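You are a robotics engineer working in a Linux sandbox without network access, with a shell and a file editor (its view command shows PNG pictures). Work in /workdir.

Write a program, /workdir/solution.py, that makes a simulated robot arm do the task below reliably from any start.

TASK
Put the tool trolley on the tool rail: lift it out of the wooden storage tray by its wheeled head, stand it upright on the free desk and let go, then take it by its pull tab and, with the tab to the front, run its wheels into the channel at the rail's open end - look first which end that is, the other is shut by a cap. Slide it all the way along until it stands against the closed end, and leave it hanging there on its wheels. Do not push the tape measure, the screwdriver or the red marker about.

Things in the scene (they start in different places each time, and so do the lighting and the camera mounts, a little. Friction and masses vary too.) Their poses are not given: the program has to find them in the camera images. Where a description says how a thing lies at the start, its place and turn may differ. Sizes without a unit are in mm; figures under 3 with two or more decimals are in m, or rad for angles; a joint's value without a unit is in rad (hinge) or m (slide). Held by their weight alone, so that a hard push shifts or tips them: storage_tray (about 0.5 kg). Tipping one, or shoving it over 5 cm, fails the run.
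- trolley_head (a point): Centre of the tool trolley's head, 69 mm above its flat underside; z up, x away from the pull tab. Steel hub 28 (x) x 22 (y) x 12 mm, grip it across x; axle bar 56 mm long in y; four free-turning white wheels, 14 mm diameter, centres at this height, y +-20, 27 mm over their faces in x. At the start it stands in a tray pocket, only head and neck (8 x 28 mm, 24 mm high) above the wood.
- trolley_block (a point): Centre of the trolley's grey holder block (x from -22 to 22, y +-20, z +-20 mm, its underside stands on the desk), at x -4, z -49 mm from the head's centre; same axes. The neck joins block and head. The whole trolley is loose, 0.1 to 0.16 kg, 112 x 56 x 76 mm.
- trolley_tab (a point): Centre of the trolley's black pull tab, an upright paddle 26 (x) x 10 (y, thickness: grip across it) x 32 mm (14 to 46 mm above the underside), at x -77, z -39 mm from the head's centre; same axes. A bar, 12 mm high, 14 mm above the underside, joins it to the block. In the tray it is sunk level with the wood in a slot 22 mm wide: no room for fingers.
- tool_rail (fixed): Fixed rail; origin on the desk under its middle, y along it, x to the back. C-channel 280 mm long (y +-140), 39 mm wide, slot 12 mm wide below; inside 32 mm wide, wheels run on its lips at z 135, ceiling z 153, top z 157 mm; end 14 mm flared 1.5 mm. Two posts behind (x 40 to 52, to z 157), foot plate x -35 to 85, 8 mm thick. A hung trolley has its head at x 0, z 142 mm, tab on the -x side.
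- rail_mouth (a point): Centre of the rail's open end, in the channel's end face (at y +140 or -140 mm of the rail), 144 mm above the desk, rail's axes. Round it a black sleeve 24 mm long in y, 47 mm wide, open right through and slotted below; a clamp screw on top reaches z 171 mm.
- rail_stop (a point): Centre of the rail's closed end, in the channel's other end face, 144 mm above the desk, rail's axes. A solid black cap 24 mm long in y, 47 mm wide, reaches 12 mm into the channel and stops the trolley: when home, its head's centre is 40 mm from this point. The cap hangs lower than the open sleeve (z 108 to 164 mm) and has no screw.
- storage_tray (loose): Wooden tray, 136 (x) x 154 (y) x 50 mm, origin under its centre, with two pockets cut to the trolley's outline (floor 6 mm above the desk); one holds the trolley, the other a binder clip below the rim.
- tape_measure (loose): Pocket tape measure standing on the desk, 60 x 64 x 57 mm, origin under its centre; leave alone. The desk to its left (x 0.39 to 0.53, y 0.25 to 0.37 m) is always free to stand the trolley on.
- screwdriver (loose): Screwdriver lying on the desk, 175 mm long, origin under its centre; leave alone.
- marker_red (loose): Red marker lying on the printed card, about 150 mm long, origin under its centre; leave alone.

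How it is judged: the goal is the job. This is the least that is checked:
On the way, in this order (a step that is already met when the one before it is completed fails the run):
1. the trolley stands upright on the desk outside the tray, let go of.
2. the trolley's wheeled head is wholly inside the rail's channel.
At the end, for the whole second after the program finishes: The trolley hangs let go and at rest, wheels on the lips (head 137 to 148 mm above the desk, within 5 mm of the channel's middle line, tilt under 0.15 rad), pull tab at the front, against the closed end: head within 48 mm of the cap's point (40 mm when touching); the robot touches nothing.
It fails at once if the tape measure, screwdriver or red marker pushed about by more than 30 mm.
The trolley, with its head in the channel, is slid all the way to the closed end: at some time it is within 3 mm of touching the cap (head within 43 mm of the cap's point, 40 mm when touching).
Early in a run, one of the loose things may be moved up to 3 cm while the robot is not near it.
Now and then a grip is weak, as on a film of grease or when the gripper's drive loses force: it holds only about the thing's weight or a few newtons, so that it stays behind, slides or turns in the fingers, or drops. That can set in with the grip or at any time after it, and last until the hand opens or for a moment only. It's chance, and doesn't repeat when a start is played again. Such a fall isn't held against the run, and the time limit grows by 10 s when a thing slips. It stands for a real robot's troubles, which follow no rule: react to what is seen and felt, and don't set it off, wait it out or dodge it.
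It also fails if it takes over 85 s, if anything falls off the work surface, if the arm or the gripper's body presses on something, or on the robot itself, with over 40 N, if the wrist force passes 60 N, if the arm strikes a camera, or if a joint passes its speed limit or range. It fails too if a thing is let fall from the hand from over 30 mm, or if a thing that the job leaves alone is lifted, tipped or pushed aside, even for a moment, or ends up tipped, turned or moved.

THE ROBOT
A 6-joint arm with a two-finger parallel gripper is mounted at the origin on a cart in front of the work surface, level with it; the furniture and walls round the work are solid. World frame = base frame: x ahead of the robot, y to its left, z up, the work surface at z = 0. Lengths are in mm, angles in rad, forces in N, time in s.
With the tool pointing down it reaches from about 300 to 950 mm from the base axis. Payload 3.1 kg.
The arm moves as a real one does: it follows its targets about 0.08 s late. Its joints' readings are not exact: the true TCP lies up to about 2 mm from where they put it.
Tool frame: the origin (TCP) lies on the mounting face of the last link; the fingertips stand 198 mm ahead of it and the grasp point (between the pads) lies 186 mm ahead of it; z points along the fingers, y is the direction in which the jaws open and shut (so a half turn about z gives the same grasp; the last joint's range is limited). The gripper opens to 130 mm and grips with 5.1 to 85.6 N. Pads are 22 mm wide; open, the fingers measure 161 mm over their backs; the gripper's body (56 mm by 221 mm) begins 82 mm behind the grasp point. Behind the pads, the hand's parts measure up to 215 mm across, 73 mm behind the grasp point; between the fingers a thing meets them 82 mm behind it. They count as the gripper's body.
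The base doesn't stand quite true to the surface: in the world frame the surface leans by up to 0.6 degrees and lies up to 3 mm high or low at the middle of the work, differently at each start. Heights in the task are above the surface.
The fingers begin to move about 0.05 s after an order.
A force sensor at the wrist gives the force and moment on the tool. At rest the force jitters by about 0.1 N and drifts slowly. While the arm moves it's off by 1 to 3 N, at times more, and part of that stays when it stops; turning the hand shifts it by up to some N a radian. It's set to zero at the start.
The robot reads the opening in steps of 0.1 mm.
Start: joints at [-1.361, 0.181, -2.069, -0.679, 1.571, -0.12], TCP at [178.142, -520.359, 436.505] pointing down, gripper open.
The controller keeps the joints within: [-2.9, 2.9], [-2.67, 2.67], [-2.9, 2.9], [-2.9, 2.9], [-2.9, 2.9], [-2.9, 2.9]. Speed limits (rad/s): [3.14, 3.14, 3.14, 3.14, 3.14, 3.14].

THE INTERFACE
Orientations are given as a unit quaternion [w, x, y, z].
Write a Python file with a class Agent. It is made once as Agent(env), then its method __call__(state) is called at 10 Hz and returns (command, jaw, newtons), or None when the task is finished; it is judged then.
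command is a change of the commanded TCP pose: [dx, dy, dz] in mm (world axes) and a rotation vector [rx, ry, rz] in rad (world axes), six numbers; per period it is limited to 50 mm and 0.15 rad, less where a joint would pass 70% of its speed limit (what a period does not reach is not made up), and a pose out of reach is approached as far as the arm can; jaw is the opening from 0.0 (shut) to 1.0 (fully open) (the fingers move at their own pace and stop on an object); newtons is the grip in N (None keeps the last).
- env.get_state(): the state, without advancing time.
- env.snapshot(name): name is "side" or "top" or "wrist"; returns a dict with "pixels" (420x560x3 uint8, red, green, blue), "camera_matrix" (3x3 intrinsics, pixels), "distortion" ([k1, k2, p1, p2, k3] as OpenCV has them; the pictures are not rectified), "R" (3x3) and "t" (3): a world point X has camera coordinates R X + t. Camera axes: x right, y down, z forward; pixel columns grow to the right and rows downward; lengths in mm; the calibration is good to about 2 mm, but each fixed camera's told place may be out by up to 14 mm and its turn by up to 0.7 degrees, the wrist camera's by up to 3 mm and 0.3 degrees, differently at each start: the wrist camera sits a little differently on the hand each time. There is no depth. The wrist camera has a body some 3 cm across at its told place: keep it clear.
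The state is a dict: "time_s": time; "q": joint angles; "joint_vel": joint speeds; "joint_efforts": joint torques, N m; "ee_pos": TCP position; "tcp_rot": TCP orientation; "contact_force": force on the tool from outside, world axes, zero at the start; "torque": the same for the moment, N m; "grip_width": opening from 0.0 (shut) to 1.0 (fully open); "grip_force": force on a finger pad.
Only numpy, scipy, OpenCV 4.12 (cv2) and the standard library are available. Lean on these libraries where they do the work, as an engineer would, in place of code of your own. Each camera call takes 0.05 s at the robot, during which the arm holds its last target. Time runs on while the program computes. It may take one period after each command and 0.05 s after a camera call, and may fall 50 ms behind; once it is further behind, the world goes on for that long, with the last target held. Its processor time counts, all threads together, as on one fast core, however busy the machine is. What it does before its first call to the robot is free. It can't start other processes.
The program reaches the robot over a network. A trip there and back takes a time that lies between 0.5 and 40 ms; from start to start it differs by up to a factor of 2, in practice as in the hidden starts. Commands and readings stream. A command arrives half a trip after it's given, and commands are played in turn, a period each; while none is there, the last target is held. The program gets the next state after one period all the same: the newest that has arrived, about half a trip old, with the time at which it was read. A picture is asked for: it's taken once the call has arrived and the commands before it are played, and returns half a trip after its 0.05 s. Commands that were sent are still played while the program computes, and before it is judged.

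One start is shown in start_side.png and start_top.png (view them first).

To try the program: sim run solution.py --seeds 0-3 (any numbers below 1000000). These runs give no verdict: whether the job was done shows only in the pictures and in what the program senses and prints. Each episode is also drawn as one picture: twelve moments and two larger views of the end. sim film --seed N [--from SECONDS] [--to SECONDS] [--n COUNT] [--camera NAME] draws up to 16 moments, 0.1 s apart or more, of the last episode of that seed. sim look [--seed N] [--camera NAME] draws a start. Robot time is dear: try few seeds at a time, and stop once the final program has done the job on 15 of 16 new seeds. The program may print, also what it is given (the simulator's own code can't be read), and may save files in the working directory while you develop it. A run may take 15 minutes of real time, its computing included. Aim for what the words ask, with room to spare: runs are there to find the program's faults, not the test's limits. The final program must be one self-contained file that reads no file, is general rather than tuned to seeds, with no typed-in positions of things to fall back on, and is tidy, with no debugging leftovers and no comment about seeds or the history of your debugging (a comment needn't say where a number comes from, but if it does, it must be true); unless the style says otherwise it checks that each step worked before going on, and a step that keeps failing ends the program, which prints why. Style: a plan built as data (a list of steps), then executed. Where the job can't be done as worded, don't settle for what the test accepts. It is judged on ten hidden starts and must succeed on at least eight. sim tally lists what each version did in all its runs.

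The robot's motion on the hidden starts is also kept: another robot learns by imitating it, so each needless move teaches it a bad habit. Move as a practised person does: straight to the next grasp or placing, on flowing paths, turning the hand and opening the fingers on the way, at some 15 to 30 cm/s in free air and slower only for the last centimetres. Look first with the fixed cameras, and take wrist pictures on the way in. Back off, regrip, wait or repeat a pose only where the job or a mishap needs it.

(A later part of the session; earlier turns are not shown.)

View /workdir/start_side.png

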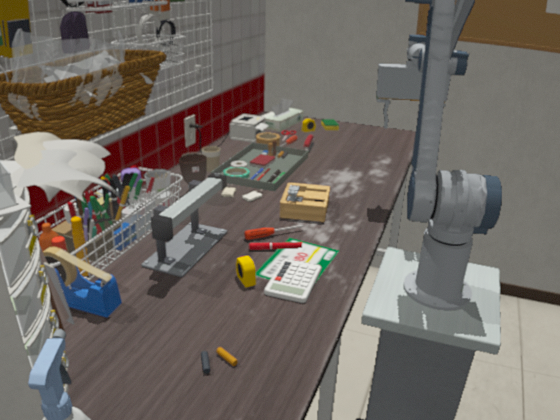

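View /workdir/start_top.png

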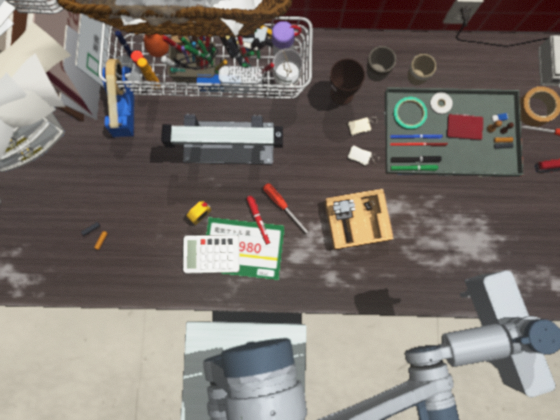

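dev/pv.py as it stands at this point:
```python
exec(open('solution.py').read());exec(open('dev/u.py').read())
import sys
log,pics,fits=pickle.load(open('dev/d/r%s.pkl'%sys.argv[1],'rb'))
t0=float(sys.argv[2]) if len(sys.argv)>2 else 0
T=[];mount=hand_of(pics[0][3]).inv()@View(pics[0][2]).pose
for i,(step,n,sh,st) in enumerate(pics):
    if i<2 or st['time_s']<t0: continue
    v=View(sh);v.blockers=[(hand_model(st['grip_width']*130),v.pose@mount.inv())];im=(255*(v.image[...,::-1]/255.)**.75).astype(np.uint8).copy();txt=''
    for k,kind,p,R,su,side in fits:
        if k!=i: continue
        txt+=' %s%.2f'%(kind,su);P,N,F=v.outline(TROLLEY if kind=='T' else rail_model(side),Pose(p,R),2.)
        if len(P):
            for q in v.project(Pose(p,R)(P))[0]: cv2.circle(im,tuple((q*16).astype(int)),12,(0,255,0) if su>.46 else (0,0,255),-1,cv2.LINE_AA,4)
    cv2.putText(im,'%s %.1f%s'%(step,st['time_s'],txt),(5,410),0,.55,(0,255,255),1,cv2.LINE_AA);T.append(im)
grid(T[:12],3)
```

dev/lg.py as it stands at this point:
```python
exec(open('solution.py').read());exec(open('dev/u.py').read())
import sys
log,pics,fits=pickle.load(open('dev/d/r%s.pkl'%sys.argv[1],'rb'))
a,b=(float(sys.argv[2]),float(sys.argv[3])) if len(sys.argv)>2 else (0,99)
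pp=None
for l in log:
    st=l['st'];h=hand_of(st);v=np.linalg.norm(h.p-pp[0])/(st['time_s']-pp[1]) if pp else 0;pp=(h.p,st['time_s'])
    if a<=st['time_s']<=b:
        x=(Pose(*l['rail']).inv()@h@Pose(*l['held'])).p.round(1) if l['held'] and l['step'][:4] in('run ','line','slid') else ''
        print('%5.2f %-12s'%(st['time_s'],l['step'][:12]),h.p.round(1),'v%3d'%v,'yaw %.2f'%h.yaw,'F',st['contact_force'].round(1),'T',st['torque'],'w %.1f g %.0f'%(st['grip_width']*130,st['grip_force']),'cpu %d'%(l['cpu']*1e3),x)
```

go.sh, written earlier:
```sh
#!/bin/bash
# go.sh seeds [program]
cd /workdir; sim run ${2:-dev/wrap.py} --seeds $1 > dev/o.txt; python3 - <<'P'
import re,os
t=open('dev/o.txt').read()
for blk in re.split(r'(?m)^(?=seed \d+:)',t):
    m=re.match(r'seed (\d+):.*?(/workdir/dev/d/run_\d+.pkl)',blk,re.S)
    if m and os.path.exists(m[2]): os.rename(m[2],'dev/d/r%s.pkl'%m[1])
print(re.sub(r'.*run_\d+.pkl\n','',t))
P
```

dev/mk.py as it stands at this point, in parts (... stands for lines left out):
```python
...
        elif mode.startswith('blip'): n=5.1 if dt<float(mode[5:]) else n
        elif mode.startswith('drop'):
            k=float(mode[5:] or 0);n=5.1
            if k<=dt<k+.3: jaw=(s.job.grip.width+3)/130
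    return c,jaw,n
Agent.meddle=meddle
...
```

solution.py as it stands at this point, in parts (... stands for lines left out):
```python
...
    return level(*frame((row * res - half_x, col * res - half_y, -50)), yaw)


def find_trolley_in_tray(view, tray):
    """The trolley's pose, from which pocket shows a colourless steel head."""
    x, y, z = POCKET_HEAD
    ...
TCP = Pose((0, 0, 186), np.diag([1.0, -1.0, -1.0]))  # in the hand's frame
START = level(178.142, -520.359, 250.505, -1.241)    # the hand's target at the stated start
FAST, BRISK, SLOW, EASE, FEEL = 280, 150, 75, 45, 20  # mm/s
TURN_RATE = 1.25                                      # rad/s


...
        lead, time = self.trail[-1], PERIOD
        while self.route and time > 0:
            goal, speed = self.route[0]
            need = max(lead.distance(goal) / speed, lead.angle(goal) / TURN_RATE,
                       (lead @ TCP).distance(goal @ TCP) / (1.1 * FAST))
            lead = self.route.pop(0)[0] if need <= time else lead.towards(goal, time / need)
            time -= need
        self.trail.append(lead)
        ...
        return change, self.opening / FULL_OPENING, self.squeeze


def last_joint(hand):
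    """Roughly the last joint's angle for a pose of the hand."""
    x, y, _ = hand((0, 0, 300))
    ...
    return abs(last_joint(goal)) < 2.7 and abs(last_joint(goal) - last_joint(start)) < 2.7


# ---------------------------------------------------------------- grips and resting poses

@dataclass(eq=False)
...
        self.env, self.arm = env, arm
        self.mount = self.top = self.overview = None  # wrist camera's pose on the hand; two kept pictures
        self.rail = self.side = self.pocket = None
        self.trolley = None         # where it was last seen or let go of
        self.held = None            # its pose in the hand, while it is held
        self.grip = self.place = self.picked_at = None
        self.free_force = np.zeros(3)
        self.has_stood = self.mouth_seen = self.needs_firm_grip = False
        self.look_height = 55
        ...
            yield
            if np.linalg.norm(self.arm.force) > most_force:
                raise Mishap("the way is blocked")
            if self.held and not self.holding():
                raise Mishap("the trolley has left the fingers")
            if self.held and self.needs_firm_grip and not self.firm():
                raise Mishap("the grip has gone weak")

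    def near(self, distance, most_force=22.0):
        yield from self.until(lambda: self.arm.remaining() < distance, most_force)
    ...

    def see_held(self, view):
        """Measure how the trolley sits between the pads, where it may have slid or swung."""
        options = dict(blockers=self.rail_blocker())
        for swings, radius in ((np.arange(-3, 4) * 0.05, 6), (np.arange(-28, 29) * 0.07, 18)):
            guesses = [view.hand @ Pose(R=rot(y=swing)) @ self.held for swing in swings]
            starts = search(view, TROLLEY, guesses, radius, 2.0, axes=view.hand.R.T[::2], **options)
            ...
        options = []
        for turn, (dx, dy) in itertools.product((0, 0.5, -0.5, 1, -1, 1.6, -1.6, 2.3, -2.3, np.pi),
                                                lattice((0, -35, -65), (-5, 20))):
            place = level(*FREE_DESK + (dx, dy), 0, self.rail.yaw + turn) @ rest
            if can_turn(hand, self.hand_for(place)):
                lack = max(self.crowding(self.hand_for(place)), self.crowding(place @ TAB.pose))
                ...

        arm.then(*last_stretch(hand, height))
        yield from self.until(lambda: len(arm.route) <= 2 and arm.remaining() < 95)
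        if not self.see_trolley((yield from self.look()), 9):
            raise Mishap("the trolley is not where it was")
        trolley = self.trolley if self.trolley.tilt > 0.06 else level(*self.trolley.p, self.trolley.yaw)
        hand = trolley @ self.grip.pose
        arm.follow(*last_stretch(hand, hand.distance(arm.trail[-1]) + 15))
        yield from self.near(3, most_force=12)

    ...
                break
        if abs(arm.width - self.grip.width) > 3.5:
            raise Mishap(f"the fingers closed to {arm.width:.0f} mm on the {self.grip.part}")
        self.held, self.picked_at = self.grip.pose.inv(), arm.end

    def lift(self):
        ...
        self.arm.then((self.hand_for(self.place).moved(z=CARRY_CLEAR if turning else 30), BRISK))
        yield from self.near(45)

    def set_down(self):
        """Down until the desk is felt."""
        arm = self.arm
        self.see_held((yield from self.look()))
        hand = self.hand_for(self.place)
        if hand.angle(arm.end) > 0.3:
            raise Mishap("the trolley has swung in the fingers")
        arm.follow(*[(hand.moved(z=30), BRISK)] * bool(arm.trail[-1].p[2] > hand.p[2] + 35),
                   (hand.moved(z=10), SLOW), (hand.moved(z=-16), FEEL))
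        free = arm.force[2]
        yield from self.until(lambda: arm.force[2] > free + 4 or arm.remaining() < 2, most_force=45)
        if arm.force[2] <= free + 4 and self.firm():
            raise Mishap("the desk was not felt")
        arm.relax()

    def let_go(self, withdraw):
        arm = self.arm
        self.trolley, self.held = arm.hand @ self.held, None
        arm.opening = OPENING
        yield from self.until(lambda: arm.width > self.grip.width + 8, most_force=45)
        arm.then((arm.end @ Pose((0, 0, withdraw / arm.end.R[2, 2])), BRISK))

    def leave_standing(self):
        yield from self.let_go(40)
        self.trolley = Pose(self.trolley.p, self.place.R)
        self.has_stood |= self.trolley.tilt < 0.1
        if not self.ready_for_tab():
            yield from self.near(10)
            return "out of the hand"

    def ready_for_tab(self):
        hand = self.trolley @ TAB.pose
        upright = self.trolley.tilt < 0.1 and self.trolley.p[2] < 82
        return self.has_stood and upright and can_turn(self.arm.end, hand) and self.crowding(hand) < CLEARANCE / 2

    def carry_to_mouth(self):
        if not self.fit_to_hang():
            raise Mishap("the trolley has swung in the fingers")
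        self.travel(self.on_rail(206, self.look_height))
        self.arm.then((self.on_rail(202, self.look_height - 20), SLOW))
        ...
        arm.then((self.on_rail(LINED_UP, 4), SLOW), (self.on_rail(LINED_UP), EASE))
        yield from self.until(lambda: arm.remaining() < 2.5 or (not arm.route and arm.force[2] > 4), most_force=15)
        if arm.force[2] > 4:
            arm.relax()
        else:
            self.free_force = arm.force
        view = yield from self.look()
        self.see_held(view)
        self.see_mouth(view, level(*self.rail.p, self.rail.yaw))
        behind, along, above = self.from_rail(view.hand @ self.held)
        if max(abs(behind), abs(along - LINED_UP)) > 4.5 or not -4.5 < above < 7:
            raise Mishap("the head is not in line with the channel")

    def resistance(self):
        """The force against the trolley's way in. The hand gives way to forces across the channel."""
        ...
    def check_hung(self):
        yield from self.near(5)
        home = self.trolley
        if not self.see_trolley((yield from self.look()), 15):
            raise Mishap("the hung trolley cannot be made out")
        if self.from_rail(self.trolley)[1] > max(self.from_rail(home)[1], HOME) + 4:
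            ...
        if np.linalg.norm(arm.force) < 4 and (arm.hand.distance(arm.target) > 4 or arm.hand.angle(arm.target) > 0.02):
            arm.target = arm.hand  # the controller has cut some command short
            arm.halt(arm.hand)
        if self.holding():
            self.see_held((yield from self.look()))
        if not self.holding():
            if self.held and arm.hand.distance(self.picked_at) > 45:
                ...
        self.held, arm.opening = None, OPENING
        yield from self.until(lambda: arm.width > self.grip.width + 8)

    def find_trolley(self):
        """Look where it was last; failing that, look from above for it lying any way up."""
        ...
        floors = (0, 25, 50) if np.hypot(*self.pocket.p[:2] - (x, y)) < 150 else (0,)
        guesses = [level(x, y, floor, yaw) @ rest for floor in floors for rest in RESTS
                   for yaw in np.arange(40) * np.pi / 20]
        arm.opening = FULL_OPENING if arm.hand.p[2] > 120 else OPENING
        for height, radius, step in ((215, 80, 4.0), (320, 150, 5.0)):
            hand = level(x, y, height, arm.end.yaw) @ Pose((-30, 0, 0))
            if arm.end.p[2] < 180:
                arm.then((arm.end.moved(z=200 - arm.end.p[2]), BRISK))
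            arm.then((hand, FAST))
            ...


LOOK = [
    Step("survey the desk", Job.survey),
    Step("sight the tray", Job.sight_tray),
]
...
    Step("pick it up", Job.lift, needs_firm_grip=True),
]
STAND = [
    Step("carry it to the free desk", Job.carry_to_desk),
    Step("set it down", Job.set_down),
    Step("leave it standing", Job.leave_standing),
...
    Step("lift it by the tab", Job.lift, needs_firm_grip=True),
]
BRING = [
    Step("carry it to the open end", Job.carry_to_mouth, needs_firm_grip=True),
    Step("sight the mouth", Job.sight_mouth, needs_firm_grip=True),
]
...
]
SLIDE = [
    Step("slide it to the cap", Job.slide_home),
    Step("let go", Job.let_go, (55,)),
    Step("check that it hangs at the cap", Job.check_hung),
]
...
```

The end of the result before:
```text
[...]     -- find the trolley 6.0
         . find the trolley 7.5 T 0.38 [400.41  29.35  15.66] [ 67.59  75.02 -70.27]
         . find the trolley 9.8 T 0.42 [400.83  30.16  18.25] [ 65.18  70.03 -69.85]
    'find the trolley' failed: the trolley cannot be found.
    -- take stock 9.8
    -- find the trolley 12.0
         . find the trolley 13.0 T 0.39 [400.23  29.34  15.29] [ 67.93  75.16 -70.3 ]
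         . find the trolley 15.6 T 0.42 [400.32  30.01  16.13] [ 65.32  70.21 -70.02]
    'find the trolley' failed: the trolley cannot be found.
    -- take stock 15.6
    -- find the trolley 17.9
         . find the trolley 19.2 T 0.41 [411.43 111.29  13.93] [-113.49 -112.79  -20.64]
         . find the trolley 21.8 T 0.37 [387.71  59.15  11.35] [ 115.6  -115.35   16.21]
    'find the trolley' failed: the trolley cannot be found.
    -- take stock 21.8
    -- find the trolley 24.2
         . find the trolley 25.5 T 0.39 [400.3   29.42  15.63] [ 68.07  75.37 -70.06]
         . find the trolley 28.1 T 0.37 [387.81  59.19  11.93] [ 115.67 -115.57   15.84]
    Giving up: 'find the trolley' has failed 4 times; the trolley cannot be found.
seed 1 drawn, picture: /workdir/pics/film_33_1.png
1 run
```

```bash
cd /workdir; python3 dev/pv.py 1 5; cp dev/T.png dev/S.png; python3 dev/pv.py 4 12; python3 dev/lg.py 4 14.4 19.5 | cut -c1-130; python3 dev/lg.py 1 4.9 6.3 | cut -c1-130; python3 dev/lg.py 7 26.2 28| cut -c1-150
```

View /workdir/dev/S.png

View /workdir/dev/T.png

```text
14.41 carry it to  [424.6 280.6 161.4] v221 yaw 0.04 F [ 0.3 -0.1  0.3] T [0.09 0.73 0.06] w 10.0 g 5 cpu 0 
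14.51 carry it to  [421.7 295.4 155.9] v160 yaw 0.04 F [-0.1  0.   1.1] T [0.09 0.78 0.08] w 10.0 g 5 cpu 0 
14.61 set it down  [420.1 303.8 146.3] v128 yaw 0.04 F [-0.5  0.7  0.2] T [0.08 0.8  0.09] w 10.0 g 5 cpu 10 
14.78 set it down  [419.9 305.8 131.9] v 82 yaw 0.04 F [ 0.4 -0.5  1.8] T [-0.01  0.64  0.  ] w 10.0 g 5 cpu 90 
14.88 set it down  [420.3 305.6 122.4] v 95 yaw 0.04 F [ 1.3  0.2 -1.1] T [-0.04  0.74 -0.  ] w 10.0 g 5 cpu 1 
14.98 set it down  [421.1 304.8 111.1] v113 yaw 0.03 F [ 0.2  0.6 -0.1] T [-0.02  0.79  0.01] w 10.0 g 5 cpu 0 
15.08 set it down  [421.6 304.3  99.6] v115 yaw 0.03 F [ 0.4  0.7 -0.9] T [0.03 0.81 0.05] w 10.0 g 5 cpu 0 
15.18 set it down  [421.  303.9  87.3] v122 yaw 0.03 F [-0.7 -0.9 -1.9] T [-0.09  0.98 -0.03] w 10.0 g 5 cpu 0 
15.28 set it down  [421.9 305.1  73.7] v136 yaw 0.03 F [-0.6 -1.4  1.6] T [-0.14  0.64 -0.07] w 10.0 g 5 cpu 1 
15.38 set it down  [420.5 306.4  61.6] v122 yaw 0.03 F [-0.6 -0.   0.3] T [-0.09  0.82 -0.03] w 10.0 g 5 cpu 1 
15.48 set it down  [420.9 307.6  51.9] v 98 yaw 0.03 F [-1.6 -0.3 -0. ] T [-0.09  0.86 -0.03] w 10.0 g 5 cpu 0 
15.58 set it down  [422.1 309.2  45.8] v 63 yaw 0.03 F [-0.4  0.1  0.7] T [-0.04  0.77  0.01] w 10.0 g 5 cpu 0 
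15.68 set it down  [422.7 309.4  41.3] v 45 yaw 0.03 F [-0.5 -0.2  1.2] T [-0.03  0.76  0.02] w 10.0 g 5 cpu 0 
15.78 set it down  [422.9 309.3  37.7] v 35 yaw 0.03 F [-0.5 -0.2  0.9] T [-0.03  0.77  0.02] w 10.0 g 5 cpu 0 
15.88 set it down  [423.  309.2  35.3] v 24 yaw 0.03 F [-0.3 -0.5  1.4] T [-0.03  0.76  0.01] w 10.0 g 5 cpu 0 
15.98 set it down  [423.2 309.2  33.1] v 21 yaw 0.03 F [-0.5 -0.4  0.9] T [-0.03  0.76  0.01] w 10.0 g 5 cpu 1 
16.08 set it down  [423.4 309.2  31. ] v 20 yaw 0.03 F [-0.7 -0.3  1. ] T [-0.04  0.76  0.  ] w 10.0 g 5 cpu 0 
16.18 set it down  [423.6 309.3  29. ] v 20 yaw 0.03 F [-0.9 -0.   1. ] T [-0.03  0.77  0.  ] w 10.0 g 5 cpu 0 
16.28 set it down  [423.9 309.4  27.4] v 16 yaw 0.03 F [-1.  -0.4  2.5] T [-0.09  0.6  -0.05] w 10.0 g 5 cpu 0 
16.38 set it down  [424.  309.7  25.4] v 20 yaw 0.03 F [-1.1 -0.5  2.4] T [-0.09  0.6  -0.07] w 10.0 g 5 cpu 0 
16.48 set it down  [424.1 310.   23.4] v 20 yaw 0.03 F [-1.1 -0.4  2.9] T [-0.09  0.61 -0.07] w 10.0 g 5 cpu 1 
16.58 set it down  [424.2 310.3  21.4] v 20 yaw 0.03 F [-0.5 -1.4  2.1] T [-0.08  0.61 -0.07] w 10.0 g 5 cpu 0 
16.68 set it down  [424.3 310.6  19.4] v 19 yaw 0.03 F [-0.4 -0.8  2.5] T [-0.08  0.62 -0.07] w 10.0 g 5 cpu 0 
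16.78 leave it sta [424.5 310.8  17.7] v 17 yaw 0.03 F [-2.  -0.7  5.8] T [-0.07  0.33 -0.04] w 10.0 g 7 cpu 0 
16.88 leave it sta [425.3 311.2  17.5] v  9 yaw 0.03 F [-6.2 -2.3  8.6] T [-0.24  0.46 -0.25] w 11.7 g 4 cpu 0 
16.98 reach for th [428.3 317.5  18.3] v 69 yaw 0.03 F [0.5 0.8 1.3] T [0.05 0.82 0.07] w 34.9 g 0 cpu 1 
17.08 reach for th [429.  318.5  19.1] v 14 yaw 0.03 F [ 0.6  0.  -0.3] T [-0.01  0.89  0.01] w 48.1 g 0 cpu 0 
17.18 reach for th [427.5 317.4  21.3] v 28 yaw 0.03 F [ 1.2  0.1 -0.7] T [-0.03  0.89 -0.02] w 49.8 g 0 cpu 0 
17.28 reach for th [421.8 317.4  26.9] v 80 yaw 0.03 F [ 0.6 -0.3  0.1] T [-0.03  0.87 -0.02] w 50.0 g 0 cpu 0 
17.38 reach for th [413.3 317.5  35.3] v118 yaw 0.03 F [ 0.5 -0.5  0.3] T [-0.02  0.89 -0.01] w 50.0 g 0 cpu 0 
17.48 reach for th [403.4 318.3  45.6] v143 yaw 0.03 F [ 0.5 -1.6 -0.3] T [-0.09  0.89 -0.08] w 50.0 g 0 cpu 0 
17.58 reach for th [397.1 319.3  54.9] v112 yaw 0.03 F [-1.2  0.9 -0.7] T [0.02 0.97 0.05] w 50.0 g 0 cpu 0 
17.68 reach for th [395.6 320.1  62.7] v 80 yaw 0.04 F [-0.7  0.3 -0.6] T [0.   0.92 0.03] w 50.0 g 0 cpu 0 
17.78 reach for th [398.6 320.3  70.3] v 81 yaw 0.04 F [1.6 1.1 1.8] T [0.06 0.59 0.05] w 50.0 g 0 cpu 0 
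17.88 reach for th [402.9 319.4  75. ] v 64 yaw 0.04 F [0.5 1.3 1. ] T [0.05 0.5  0.03] w 50.0 g 0 cpu 1 
17.98 reach for th [407.5 317.6  78. ] v 57 yaw 0.04 F [ 0.4 -0.3  0.7] T [0.   0.45 0.  ] w 50.0 g 0 cpu 1 
18.08 reach for th [412.9 318.2  80.6] v 60 yaw 0.04 F [ 1.1 -1.1  1.6] T [-0.01  0.34  0.01] w 50.0 g 0 cpu 9 
18.26 reach for th [418.5 318.5  82.4] v 33 yaw 0.04 F [-0.4 -2.4 -1.6] T [-0.15  0.28 -0.03] w 50.0 g 0 cpu 35 
18.36 reach for th [421.6 319.2  78.7] v 48 yaw 0.04 F [ 1.2 -0.8  0.9] T [0.04 0.06 0.02] w 50.0 g 0 cpu 0 
18.46 reach for th [426.5 318.   72.5] v 80 yaw 0.04 F [1.  0.1 5.1] T [ 0.02 -0.05  0.01] w 50.0 g 0 cpu 0 
18.56 reach for th [427.6 319.5  59.7] v130 yaw 0.04 F [-0.9  0.1 -0.1] T [-0.    0.14  0.  ] w 50.0 g 0 cpu 0 
18.66 reach for th [429.9 320.   47.4] v125 yaw 0.04 F [-0.3  0.3 -0.2] T [ 0.    0.15 -0.  ] w 50.0 g 0 cpu 0 
18.76 reach for th [431.2 319.8  36.2] v112 yaw 0.04 F [-0.  -0.1 -0. ] T [-0.    0.18  0.  ] w 50.0 g 0 cpu 0 
18.86 reach for th [431.9 319.7  27. ] v 91 yaw 0.03 F [-0.5 -0.6 -0.7] T [-0.01  0.2  -0.01] w 50.0 g 0 cpu 0 
18.96 reach for th [432.1 319.6  20.6] v 64 yaw 0.03 F [ 0.1 -0.6 -0.1] T [-0.    0.18 -0.  ] w 50.0 g 0 cpu 0 
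19.06 reach for th [432.5 319.8  16.2] v 44 yaw 0.03 F [ 0.1 -0.2 -0.4] T [-0.    0.18 -0.01] w 50.0 g 0 cpu 0 
19.16 take stock   [433.1 320.2  14.7] v 16 yaw 0.03 F [-14.1 -10.9  22.1] T [-1.69  2.86  0.16] w 49.9 g 11 cpu 0 
19.26 take stock   [433.2 320.5  14.5] v  3 yaw 0.04 F [-30.5 -25.1  51. ] T [-3.99  5.75  0.27] w 49.8 g 25 cpu 0 
 4.95 carry it to  [ 502.1 -157.8  149. ] v279 yaw -1.70 F [-1.4 -1.1 -1.6] T [ 0.    0.01 -0.  ] w 27.5 g 60 cpu 0 
 5.05 carry it to  [ 501.8 -129.8  149. ] v279 yaw -1.68 F [-1.6 -0.5 -1.6] T [ 0.    0.01 -0.  ] w 27.5 g 60 cpu 0 
 5.15 carry it to  [ 501.5 -101.8  149. ] v280 yaw -1.66 F [-0.2 -0.7 -0.1] T [ 0.01  0.04 -0.  ] w 28.4 g 0 cpu 0 
 5.25 carry it to  [501.5 -73.9 149.4] v278 yaw -1.64 F [-0.2  0.7 -1.8] T [ 0.    0.02 -0.01] w 30.6 g 0 cpu 0 
 5.35 carry it to  [501.1 -45.9 149.4] v280 yaw -1.62 F [-0.7 -1.5  0.2] T [ 0.01  0.01 -0.  ] w 31.0 g 0 cpu 0 
 5.45 carry it to  [500.8 -17.9 149.4] v280 yaw -1.60 F [ 0.4  0.  -0.5] T [-0.    0.02  0.01] w 31.0 g 0 cpu 1 
 5.55 carry it to  [500.5  10.1 149.4] v280 yaw -1.58 F [ 1.1 -0.5  0.8] T [0.01 0.   0.  ] w 30.6 g 0 cpu 0 
 5.65 take stock   [499.1  38.2 149.4] v280 yaw -1.56 F [ 0.9  0.  -1.1] T [ 0.01  0.02 -0.  ] w 10.5 g 0 cpu 0 
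 5.75 take stock   [498.5  66.6 150.2] v284 yaw -1.54 F [ 0.   4.6 -0.8] T [-0.02  0.01  0.01] w 1.3 g 0 cpu 0 
 5.85 take stock   [498.4  72.8 150.3] v 61 yaw -1.53 F [-0.2  1.   0. ] T [ 0.09  0.02 -0.  ] w 0.4 g 0 cpu 0 
 5.95 find the tro [498.8  71.8 149.9] v 11 yaw -1.54 F [-0.4  0.  -0.2] T [ 0.    0.01 -0.  ] w 0.4 g 0 cpu 0 
 6.05 find the tro [499.1  71.2 149.5] v  7 yaw -1.54 F [ 0.3 -0.   0. ] T [ 0.01 -0.02 -0.  ] w 0.9 g 0 cpu 0 
 6.15 find the tro [499.4  70.5 149.3] v  8 yaw -1.54 F [-0.   0.1 -0. ] T [ 0.  0. -0.] w 21.2 g 0 cpu 0 
 6.25 find the tro [499.5  70.  149.1] v  5 yaw -1.54 F [-0.2  0.2  0.2] T [ 0.01  0.01 -0.01] w 44.9 g 0 cpu 0 
26.27 slide it to  [544.8  57.8 108.6] v 30 yaw -0.10 F [-0.6 -0.1 -1.3] T [ 0.02  0.1  -0.  ] w 9.6 g 80 cpu 0 [  0.2 -96.7 143.8]
26.37 slide it to  [544.6  56.6 108.7] v 13 yaw -0.10 F [-0.3  0.2 -0.8] T [0.01 0.08 0.01] w 9.6 g 80 cpu 0 [  0.1 -98.  143.8]
26.47 slide it to  [544.3  55.6 108.6] v 10 yaw -0.10 F [-0.2  0.2 -1.3] T [0.03 0.09 0.01] w 9.6 g 80 cpu 1 [ -0.1 -98.9 143.7]
26.57 slide it to  [543.9  54.7 108.6] v  9 yaw -0.09 F [-0.1  1.  -1.5] T [0.1  0.1  0.02] w 9.6 g 80 cpu 1 [ -0.4 -99.6 143.7]
26.67 slide it to  [543.6  53.7 108.5] v 10 yaw -0.09 F [-0.1  7.6 -0.7] T [1.35 0.1  0.55] w 9.6 g 80 cpu 0 [  -0.6 -100.6  143.6]
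26.77 slide it to  [543.5  53.3 108.6] v  3 yaw -0.09 F [ 0.2  9.9 -1.3] T [1.68 0.02 0.71] w 9.6 g 80 cpu 0 [  -0.7 -100.9  143.6]
26.87 let go       [543.4  54.4 108.6] v 10 yaw -0.09 F [ 0.3  3.1 -1.1] T [ 0.45 -0.02  0.18] w 9.6 g 80 cpu 0 
26.97 let go       [543.4  54.4 108.6] v  0 yaw -0.10 F [ 0.1  3.9 -1.3] T [0.53 0.03 0.12] w 10.0 g 6 cpu 0 
27.07 check that i [543.5  52.9 108.7] v 14 yaw -0.10 F [ 0.2 -0.3 -0. ] T [ 0.01 -0.02  0.01] w 30.3 g 0 cpu 0 
27.17 check that i [543.5  53.1 108.8] v  1 yaw -0.10 F [-0.  -0.3 -0.9] T [-0.   -0.02  0.  ] w 47.4 g 0 cpu 0 
27.27 check that i [542.8  53.3 111.4] v 26 yaw -0.10 F [ 0.2  0.1 -1.5] T [0.01 0.02 0.  ] w 49.7 g 0 cpu 0 
27.37 check that i [542.9  53.6 118.4] v 70 yaw -0.10 F [-0.1 -0.1 -1. ] T [0.02 0.   0.  ] w 50.0 g 0 cpu 0 
27.47 check that i [543.2  53.7 129.3] v108 yaw -0.10 F [-0.6  0.3 -0.7] T [0.03 0.01 0.01] w 50.0 g 0 cpu 0 
27.57 check that i [543.5  53.8 142.6] v133 yaw -0.10 F [-0.9  0.8  0.1] T [0.04 0.02 0.01] w 50.0 g 0 cpu 0 
27.67 check that i [543.7  53.7 153.5] v109 yaw -0.10 F [-0.  -0.3  0.1] T [0.   0.02 0.  ] w 50.0 g 0 cpu 0 
27.77 check that i [543.6  53.7 160.3] v 67 yaw -0.10 F [-0.6  0.3  0.7] T [0.03 0.03 0.  ] w 50.0 g 0 cpu 3 
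27.96 check that i [543.5  53.7 163.4] v 16 yaw -0.10 F [-0.3 -0.3 -0.4] T [0.01 0.01 0.01] w 50.0 g 0 cpu 22
```

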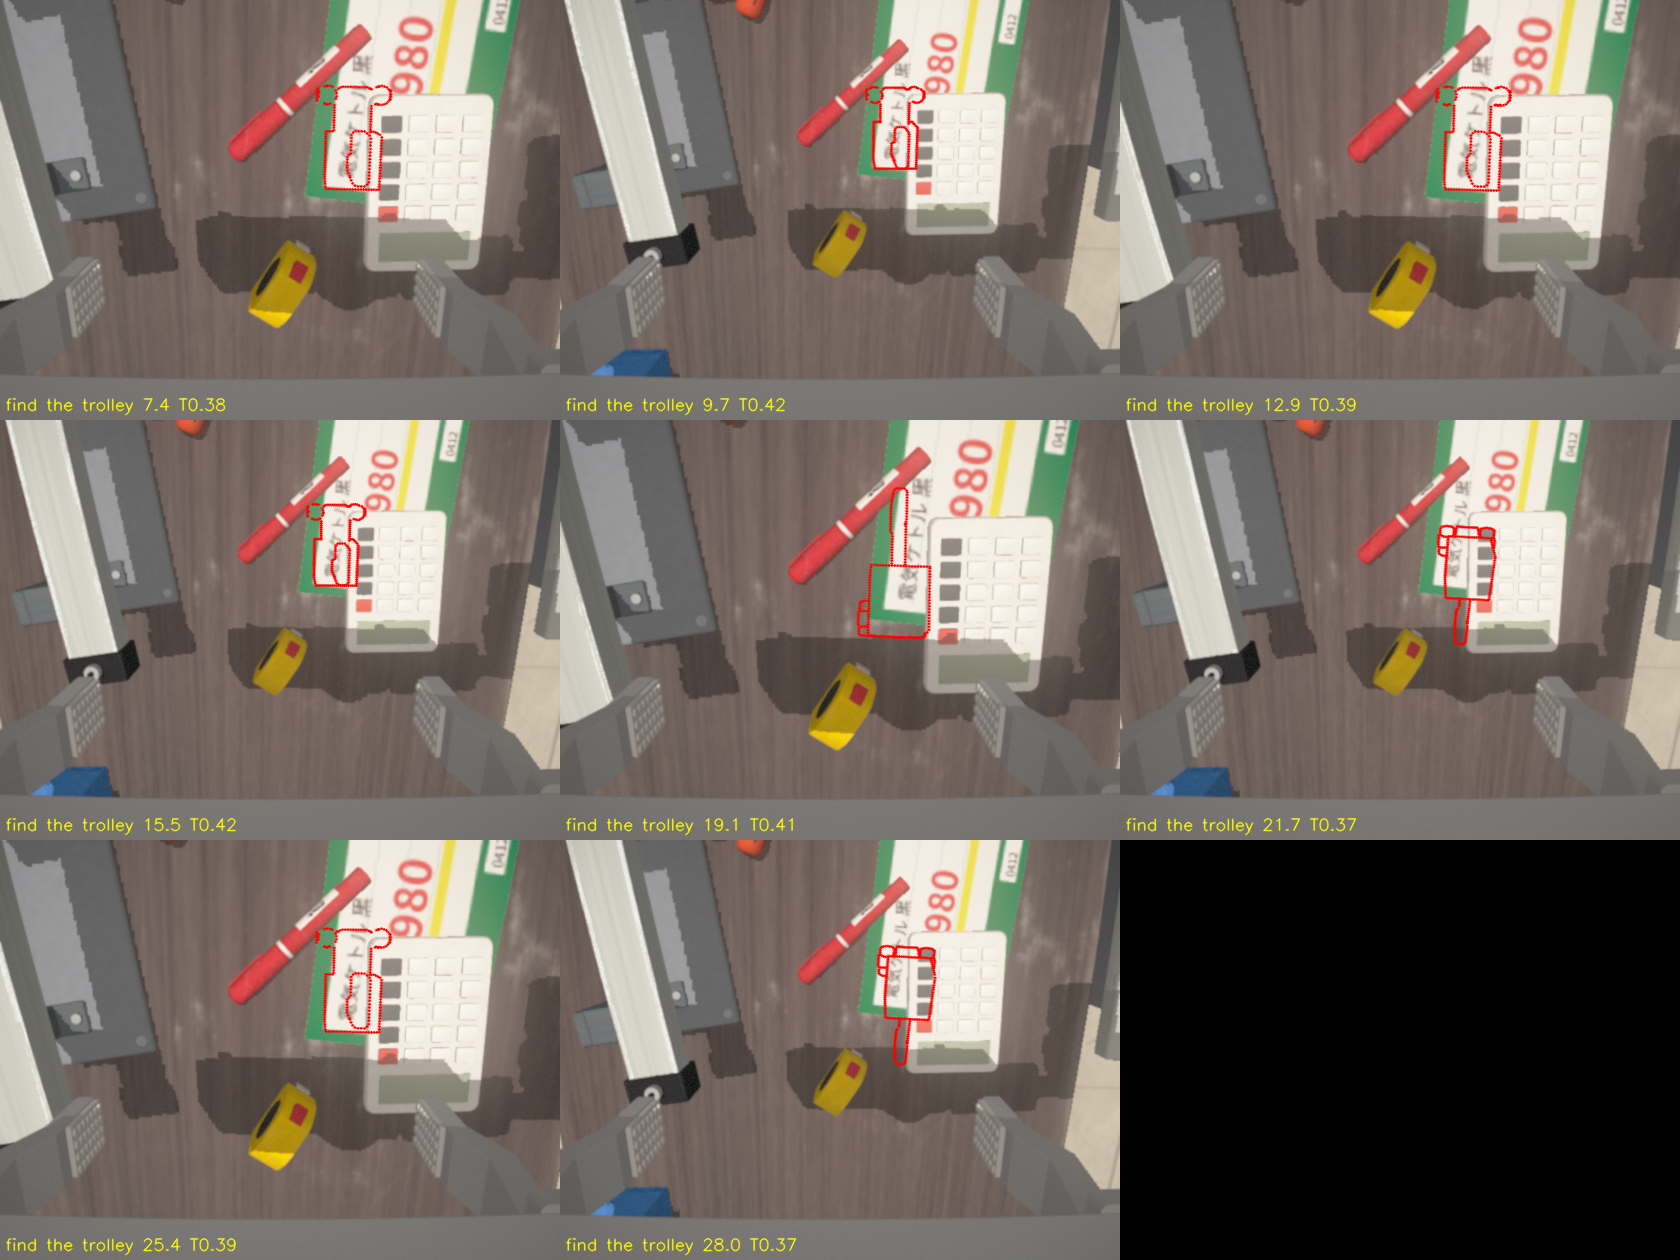

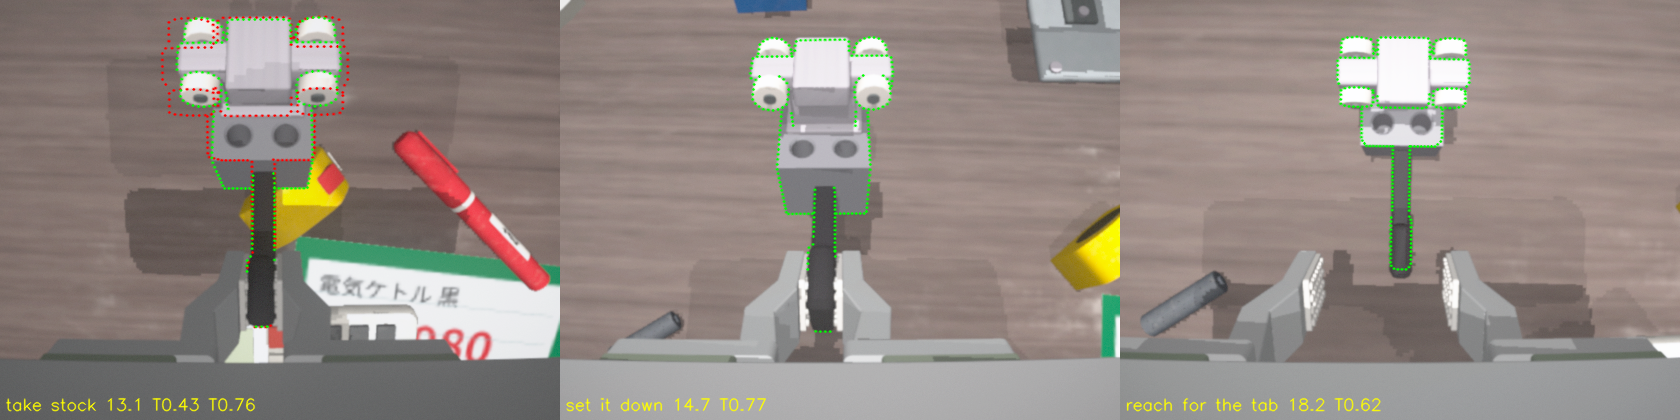

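```bash
cd /workdir; python3 - <<'E'
s=open('solution.py').read()
def rep(a,b):
    global s
    assert s.count(a)==1,a
    s=s.replace(a,b)
rep('''TURN_RATE = 1.25                                      # rad/s''','''TURN_RATE, LEAN_RATE = 1.25, 0.6                      # rad/s; leaning the hand swings the whole arm''')
rep('''            need = max(lead.distance(goal) / speed, lead.angle(goal) / TURN_RATE,
                       (lead @ TCP).distance(goal @ TCP) / (1.1 * FAST))
''','''            turn = rotvec(goal.R @ lead.R.T)
            need = max(lead.distance(goal) / speed, abs(turn[2]) / TURN_RATE) + np.hypot(*turn[:2]) / LEAN_RATE
''')
a=s.index("def last_joint");b=s.index("# ---------------------------------------------------------------- grips")
s=s[:a]+'''WRIST = (0, 0, 300)  # roughly, in the hand's frame


def last_joint(hand):
    """Roughly the last joint's angle for a pose of the hand."""
    x, y, _ = hand(WRIST)
    outward = np.cross(rot(z=np.arctan2(y, x) - 0.12)[:, 1], hand.R[:, 2]) @ hand.R
    return np.arctan2(outward[1], outward[0])


def can_reach(start, goal):
    """Whether the goal is in reach and the shortest turn to it keeps the last joint in its range."""
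    turn_ok = abs(last_joint(goal)) < 2.7 and abs(last_joint(goal) - last_joint(start)) < 2.7
    return turn_ok and 300 < np.hypot(*goal(WRIST)[:2]) < 850


'''+s[b:]
s=s.replace("can_turn(","can_reach(")
rep('''            if self.held and not self.holding():
                raise Mishap("the trolley has left the fingers")
            if self.held and self.needs_firm_grip and not self.firm():
                raise Mishap("the grip has gone weak")
''','''            if self.held:
                if not self.holding():
                    raise Mishap("the trolley has left the fingers")
                if self.arm.pad_force > 0.5:
                    self.trolley = self.arm.hand @ self.held
                if self.needs_firm_grip and not self.firm():
                    raise Mishap("the grip has gone weak")
''')
rep("# where it was last seen or let go of","# where it was last seen or felt")
rep("self.held, self.picked_at = self.grip.pose.inv(), arm.end","self.held, self.picked_from = self.grip.pose.inv(), self.trolley\n        self.picked_at = arm.end")
rep("self.grip = self.place = self.picked_at = None\n","self.grip = self.place = None\n        self.picked_at = self.picked_from = None  # the hand's and the trolley's pose at the last grip\n        self.desk_height = 0.0      # of the free patch\n")
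rep('''        options = dict(blockers=self.rail_blocker())
''','''        options = dict(blockers=[*self.rail_blocker(), (POCKET, self.pocket)])
''')
rep("place = level(*FREE_DESK + (dx, dy), 0, self.rail.yaw + turn) @ rest","place = level(*FREE_DESK + (dx, dy), self.desk_height, self.rail.yaw + turn) @ rest")
rep("(yield from self.look()), 9)","(yield from self.look()), 15)")
a=s.index("    def set_down(self):");b=s.index("    def ready_for_tab")
s=s[:a]+'''    def set_down(self):
        """Down until the desk is felt. In a weak grip the trolley swings level as it lands."""
        arm = self.arm
        self.see_held((yield from self.look()))
        hand, firm = self.hand_for(self.place), self.firm()
        if hand.angle(arm.end) > (0.3 if firm else 0.6):
            raise Mishap("the trolley has swung in the fingers")
        if not firm:
            hand = Pose(hand.p, arm.end.R)
        depth = 3 if self.has_stood and not firm else 16
        arm.follow(*[(hand.moved(z=30), BRISK)] * bool(arm.trail[-1].p[2] > hand.p[2] + 35),
                   (hand.moved(z=10), SLOW), (hand.moved(z=-depth), FEEL))
        free = arm.force[2]
        yield from self.until(lambda: arm.force[2] > free + 4.5 or arm.remaining() < 2, most_force=45)
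        if arm.force[2] > free + 4.5:
            self.desk_height = self.desk_height if self.has_stood else arm.hand.p[2] - hand.p[2] + self.desk_height
        elif firm and self.firm():
            raise Mishap("the desk was not felt")
        arm.relax()

    def open_fingers(self):
        self.held, self.arm.opening = None, OPENING
        yield from self.until(lambda: self.arm.width > self.grip.width + 8, most_force=45)

    def withdraw(self, height):
        end = self.arm.end
        self.arm.then((end @ Pose((0, 0, height / end.R[2, 2])), BRISK))

    def leave_standing(self):
        yield from self.open_fingers()
        self.withdraw(40)
        self.trolley = self.place
        self.has_stood |= self.place.tilt < 0.1
        if not self.ready_for_tab():
            yield from self.near(10)
            return "out of the hand"

'''+s[b:]
rep('''        if arm.force[2] > free + 4.5:
            self.desk_height = self.desk_height if self.has_stood else arm.hand.p[2] - hand.p[2] + self.desk_height
        elif firm and self.firm():
            raise''','''        if arm.force[2] <= free + 4.5 and firm and self.firm():
            raise''')
rep('''        trolley = self.trolley if self.trolley.tilt > 0.06 else level(*self.trolley.p, self.trolley.yaw)
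        hand = trolley @ self.grip.pose
''','''        if self.trolley.tilt < 0.06:
            self.trolley = level(*self.trolley.p, self.trolley.yaw)
            if np.abs(self.trolley.p[:2] - FREE_DESK).max() < 70:
                self.desk_height = self.trolley.p[2] - SET_DOWNS[0].p[2]
        hand = self.trolley @ self.grip.pose
''')
rep('''        arm.relax()
        for _ in range(2):  # the push has to ebb, or the trolley springs off the cap when let go
            yield
''','''        arm.relax()

    def leave_hanging(self):
        """Ease the grip before opening, so that the trolley does not spring off the cap."""
        yield
        self.arm.opening = self.grip.width + 2.5
        yield
        yield
        yield from self.open_fingers()
        self.withdraw(55)
''')
rep('Step("let go", Job.let_go, (55,))','Step("leave it hanging", Job.leave_hanging)')
a=s.index("        if self.holding():\n            self.see_held");b=s.index("    def find_trolley")
s=s[:a]+'''        barely_lifted = self.held and arm.hand.distance(self.picked_at) < 45 and not self.in_channel(self.picked_from)
        if self.holding() and barely_lifted and not self.firm():
            return "barely lifted"
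        if self.holding():
            self.see_held((yield from self.look()))
        if not self.holding():
            self.trolley, self.held = self.picked_from if barely_lifted else self.trolley, None
            return "out of the hand"
        if self.in_channel(arm.hand @ self.held):
            return "held in the channel"
        if self.firm() and self.has_stood and self.fit_to_hang():
            at_mouth = self.mouth_seen and arm.hand.distance(self.on_rail(LINED_UP)) < 80
            return "held at the mouth" if at_mouth else "held by the tab"
        return "held, to be put down"

    def put_back(self):
        arm = self.arm
        free = arm.force[2]
        arm.follow((self.picked_at, EASE))
        yield from self.until(lambda: arm.force[2] > free + 5 or arm.remaining() < 2)
        arm.relax()
        self.trolley = self.picked_from
        yield from self.open_fingers()

'''+s[b:]
rep('''        arm.opening = FULL_OPENING if arm.hand.p[2] > 120 else OPENING
        for height, radius, step in ((215, 80, 4.0), (320, 150, 5.0)):
            hand = level(x, y, height, arm.end.yaw) @ Pose((-30, 0, 0))
''','''        for height, ahead, radius, step in ((215, 0, 92, 4.0), (340, 25, 180, 6.0)):
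            hand = level(x, y, height, arm.end.yaw) @ Pose((ahead, 0, 0))
''')
open('solution.py','w').write(s)
E
sed -i 's/if k<=dt<k+.3: jaw=(s.job.grip.width+3)/if k<=dt<k+.15: jaw=(s.job.grip.width+3)/' dev/mk.py
python3 dev/mk.py mA "carry it to the open" 0.9 weak; python3 dev/mk.py mB "carry it to the free" 1.5 drop; python3 dev/mk.py mC "carry it to the open" 0.7 drop:0.4
cat > dev/multi.sh <<'E'
#!/bin/bash
for a in "$@"; do dev/go.sh ${a%%:*} dev/${a##*:}.py | grep -v -e 'survey the' -e '^1 run' -e '^$'; done
E
chmod +x dev/multi.sh; dev/multi.sh 4:mA 1:mB 3:mC
```

```text
seed 4: ran (30.63 s, 0.23 s of it while the program computed)
  peaks (forces smoothed over 0.04 s; joint_speed as a share of its limit): {'wrist_N': 12.0, 'joint_speed': 0.41}
  printed:
         . sight the tray 1.5 T 0.63 [ 487.89 -398.48   76.6 ] [0.43 0.74 9.57]
         . reach for the head 2.1 T 0.79 [ 485.68 -398.17   72.76] [0.53 0.31 9.58]
         . set it down 6.8 T 0.64 inhand [0.25 0.02 0.74] [0.36 0.22 0.29]
         . reach for the tab 10.0 T 0.78 [500.96 309.58  66.41] [0.29 0.48 2.57]
         . lift it by the tab 11.7 T 0.64 inhand [-0.06  0.47 -0.05] [0.16 0.75 0.08]
    'carry it to the open end' failed: the grip has gone weak.
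       !! weak take stock 12.74 5.1 10.0
         . take stock 13.3 T 0.39 inhand [  8.77   1.07 -22.62] [-0.51 12.3   0.14]
         . take stock 13.3 T 0.74 inhand [ 10.26   0.82 -35.91] [-0.14 25.01  0.28]
    -- carry it to the free desk 13.3
         . set it down 15.6 T 0.68 inhand [  8.92   0.86 -59.95] [-0.14 41.21  0.31]
         . reach for the tab 18.7 T 0.75 [497.54 307.48  65.61] [-0.35  0.92  2.34]
         . lift it by the tab 20.5 T 0.66 inhand [-0.18  0.32  0.74] [ 0.31  0.59 -0.09]
         . sight the mouth 23.3 R 0.76 mouth [ 645.4 -112.7  141.6] [0.08 0.03 3.09]
         . sight the mouth 23.3 T 0.65 inhand [-0.15  0.34  0.7 ] [ 0.17  0.6  -0.06]
         . line up with the cha 24.2 T 0.62 inhand [-0.22  0.32  0.62] [ 0.39  0.59 -0.15]
         . line up with the cha 24.2 R 0.87 mouth [ 645.6 -112.9  141.8] [0.05 0.05 3.08]
         . run the wheels in 25.3 T 0.68 inhand [-0.19  0.47  0.66] [-0.27  0.65  0.18]
         . run the wheels in 25.3 R 0.88 mouth [ 645.9 -113.2  142.1] [0.17 0.09 3.24]
         . check that it hangs  29.3 T 0.70 onrail [  0.9  100.09 143.57] [-0.33 -1.03 -1.34]
    The trolley hangs against the closed end.
seed 4 drawn, picture: /workdir/pics/film_34_4.png
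seed 1: stopped at 14.58 s: the force at the wrist passed 60 N (14.58 s, 3.23 s of it while the program computed)
  peaks (forces smoothed over 0.04 s; joint_speed as a share of its limit): {'wrist_N': 61.51, 'joint_speed': 0.32}
  printed:
         . sight the tray 1.8 T 0.78 [ 504.34 -350.93   72.35] [  0.51   0.24 -15.27]
         . reach for the head 2.4 T 0.87 [ 504.09 -351.14   71.84] [  0.45   0.56 -15.07]
       !! weak carry it to the free desk 5.45 0.0 28.4
    'carry it to the free desk' failed: the trolley has left the fingers.
    -- find the trolley 6.0
         . find the trolley 7.9 T 0.45 [492.25  49.46  19.82] [ -63.04 -151.92  -19.84]
         . find the trolley 10.5 T 0.73 [543.06  81.23  26.57] [ 47.07 100.77 101.79]
    -- reach for the fallen trolley 10.5
seed 1 drawn, picture: /workdir/pics/film_35_1.png
seed 3: ran (65.17 s, 5.83 s of it while the program computed)
  peaks (forces smoothed over 0.04 s; joint_speed as a share of its limit): {'wrist_N': 12.46, 'joint_speed': 0.39}
  printed:
         . sight the tray 1.4 T 0.84 [ 424.1  -355.59   70.32] [ 0.42 -0.86  0.54]
         . reach for the head 2.0 T 0.94 [ 423.65 -355.83   69.96] [ 0.55 -0.92  0.62]
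         . set it down 7.2 T 0.81 inhand [0.35 0.02 0.09] [ 0.44 -0.22  0.1 ]
         . reach for the tab 10.4 T 0.88 [500.42 334.44  67.1 ] [ 0.38 -0.52  2.37]
         . lift it by the tab 12.2 T 0.71 inhand [0.1  0.28 0.  ] [-0.11  0.    0.02]
         . sight the mouth 13.1 R 0.82 mouth [498.3 187.5 142.3] [ 0.01 -0.03  1.89]
         . sight the mouth 13.1 T 0.72 inhand [0.1  0.26 0.32] [-0.05 -0.09  0.03]
       !! weak line up with the channel 13.07 5.1 10.0
    'line up with the channel' failed: the grip has gone weak.
         . take stock 13.7 T 0.11 inhand [-2.46  1.35  0.25] [-0.46  1.79  0.55]
         . take stock 13.7 T 0.83 inhand [ -48.92    0.39 -134.5 ] [-0.03 96.06  0.36]
    -- carry it to the free desk 13.7
    'carry it to the free desk' failed: the trolley has left the fingers.
       !! weak take stock 14.01 0.0 0.4
    -- find the trolley 14.2
         . find the trolley 15.7 T 0.85 [426.34 247.47  13.94] [-1.03 95.64  1.43]
    -- reach for the fallen trolley 15.7
         . reach for the fallen 17.8 T 0.87 [426.01 247.35  13.32] [-0.88 95.56  1.5 ]
         . pick it up 19.4 T 0.83 inhand [ 1.71  0.44 -0.62] [-0.09  0.02  0.1 ]
         . set it down 20.4 T 0.77 inhand [ 1.09  0.52 -0.54] [-0.14  0.11  0.15]
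         . find the trolley 22.7 T 0.70 [510.79 333.25  16.32] [-1.9  91.7   2.04]
         . find the trolley 23.9 T 0.88 [509.52 333.73  14.64] [-1.25 96.21  1.98]
    -- reach for the fallen trolley 23.9
         . reach for the fallen 28.0 T 0.86 [509.26 333.67  11.23] [-1.2  95.91  1.89]
    'pick it up' failed: the grip has gone weak.
       !! weak take stock 29.28 26.3 9.9
    -- put it back 29.5
         . find the trolley 30.6 T 0.79 [509.23 334.56  11.19] [-1.08 95.96  1.9 ]
         . find the trolley 33.4 T 0.87 [509.88 335.32  15.36] [-1.17 96.21  1.97]
    -- reach for the fallen trolley 33.4
         . reach for the fallen 37.3 T 0.85 [509.53 335.2   11.37] [-1.21 95.96  1.93]
    'pick it up' failed: the grip has gone weak.
       !! weak take stock 38.49 24.1 9.9
    -- put it back 38.7
         . find the trolley 39.8 T 0.82 [509.59 336.13  11.16] [-1.15 96.06  1.94]
         . find the trolley 42.6 T 0.87 [510.31 336.93  15.38] [-1.24 96.08  2.04]
    -- reach for the fallen trolley 42.6
         . reach for the fallen 46.2 T 0.86 [510.   336.77  11.59] [-1.35 96.1   1.96]
         . pick it up 47.8 T 0.81 inhand [-0.11  0.17  0.16] [ 0.09  0.11 -0.06]
         . set it down 51.5 T 0.74 inhand [ 0.34  0.3  -0.63] [ 0.05  0.32 -0.02]
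         . reach for the tab 55.5 T 0.77 [498.59 331.66  66.51] [-0.2  -0.11  1.21]
    'lift it by the tab' failed: the grip has gone weak.
       !! weak take stock 56.93 20.4 9.9
    -- put it back 57.1
    'put it back' failed: the hand did not get where it was sent.
    -- put it back 58.9
    'put it back' failed: the hand did not get where it was sent.
    -- put it back 60.6
    'put it back' failed: the hand did not get where it was sent.
    -- put it back 62.3
    Giving up: 'put it back' has failed 4 times; the hand did not get where it was sent.
seed 3 drawn, picture: /workdir/pics/film_36_3.png
```

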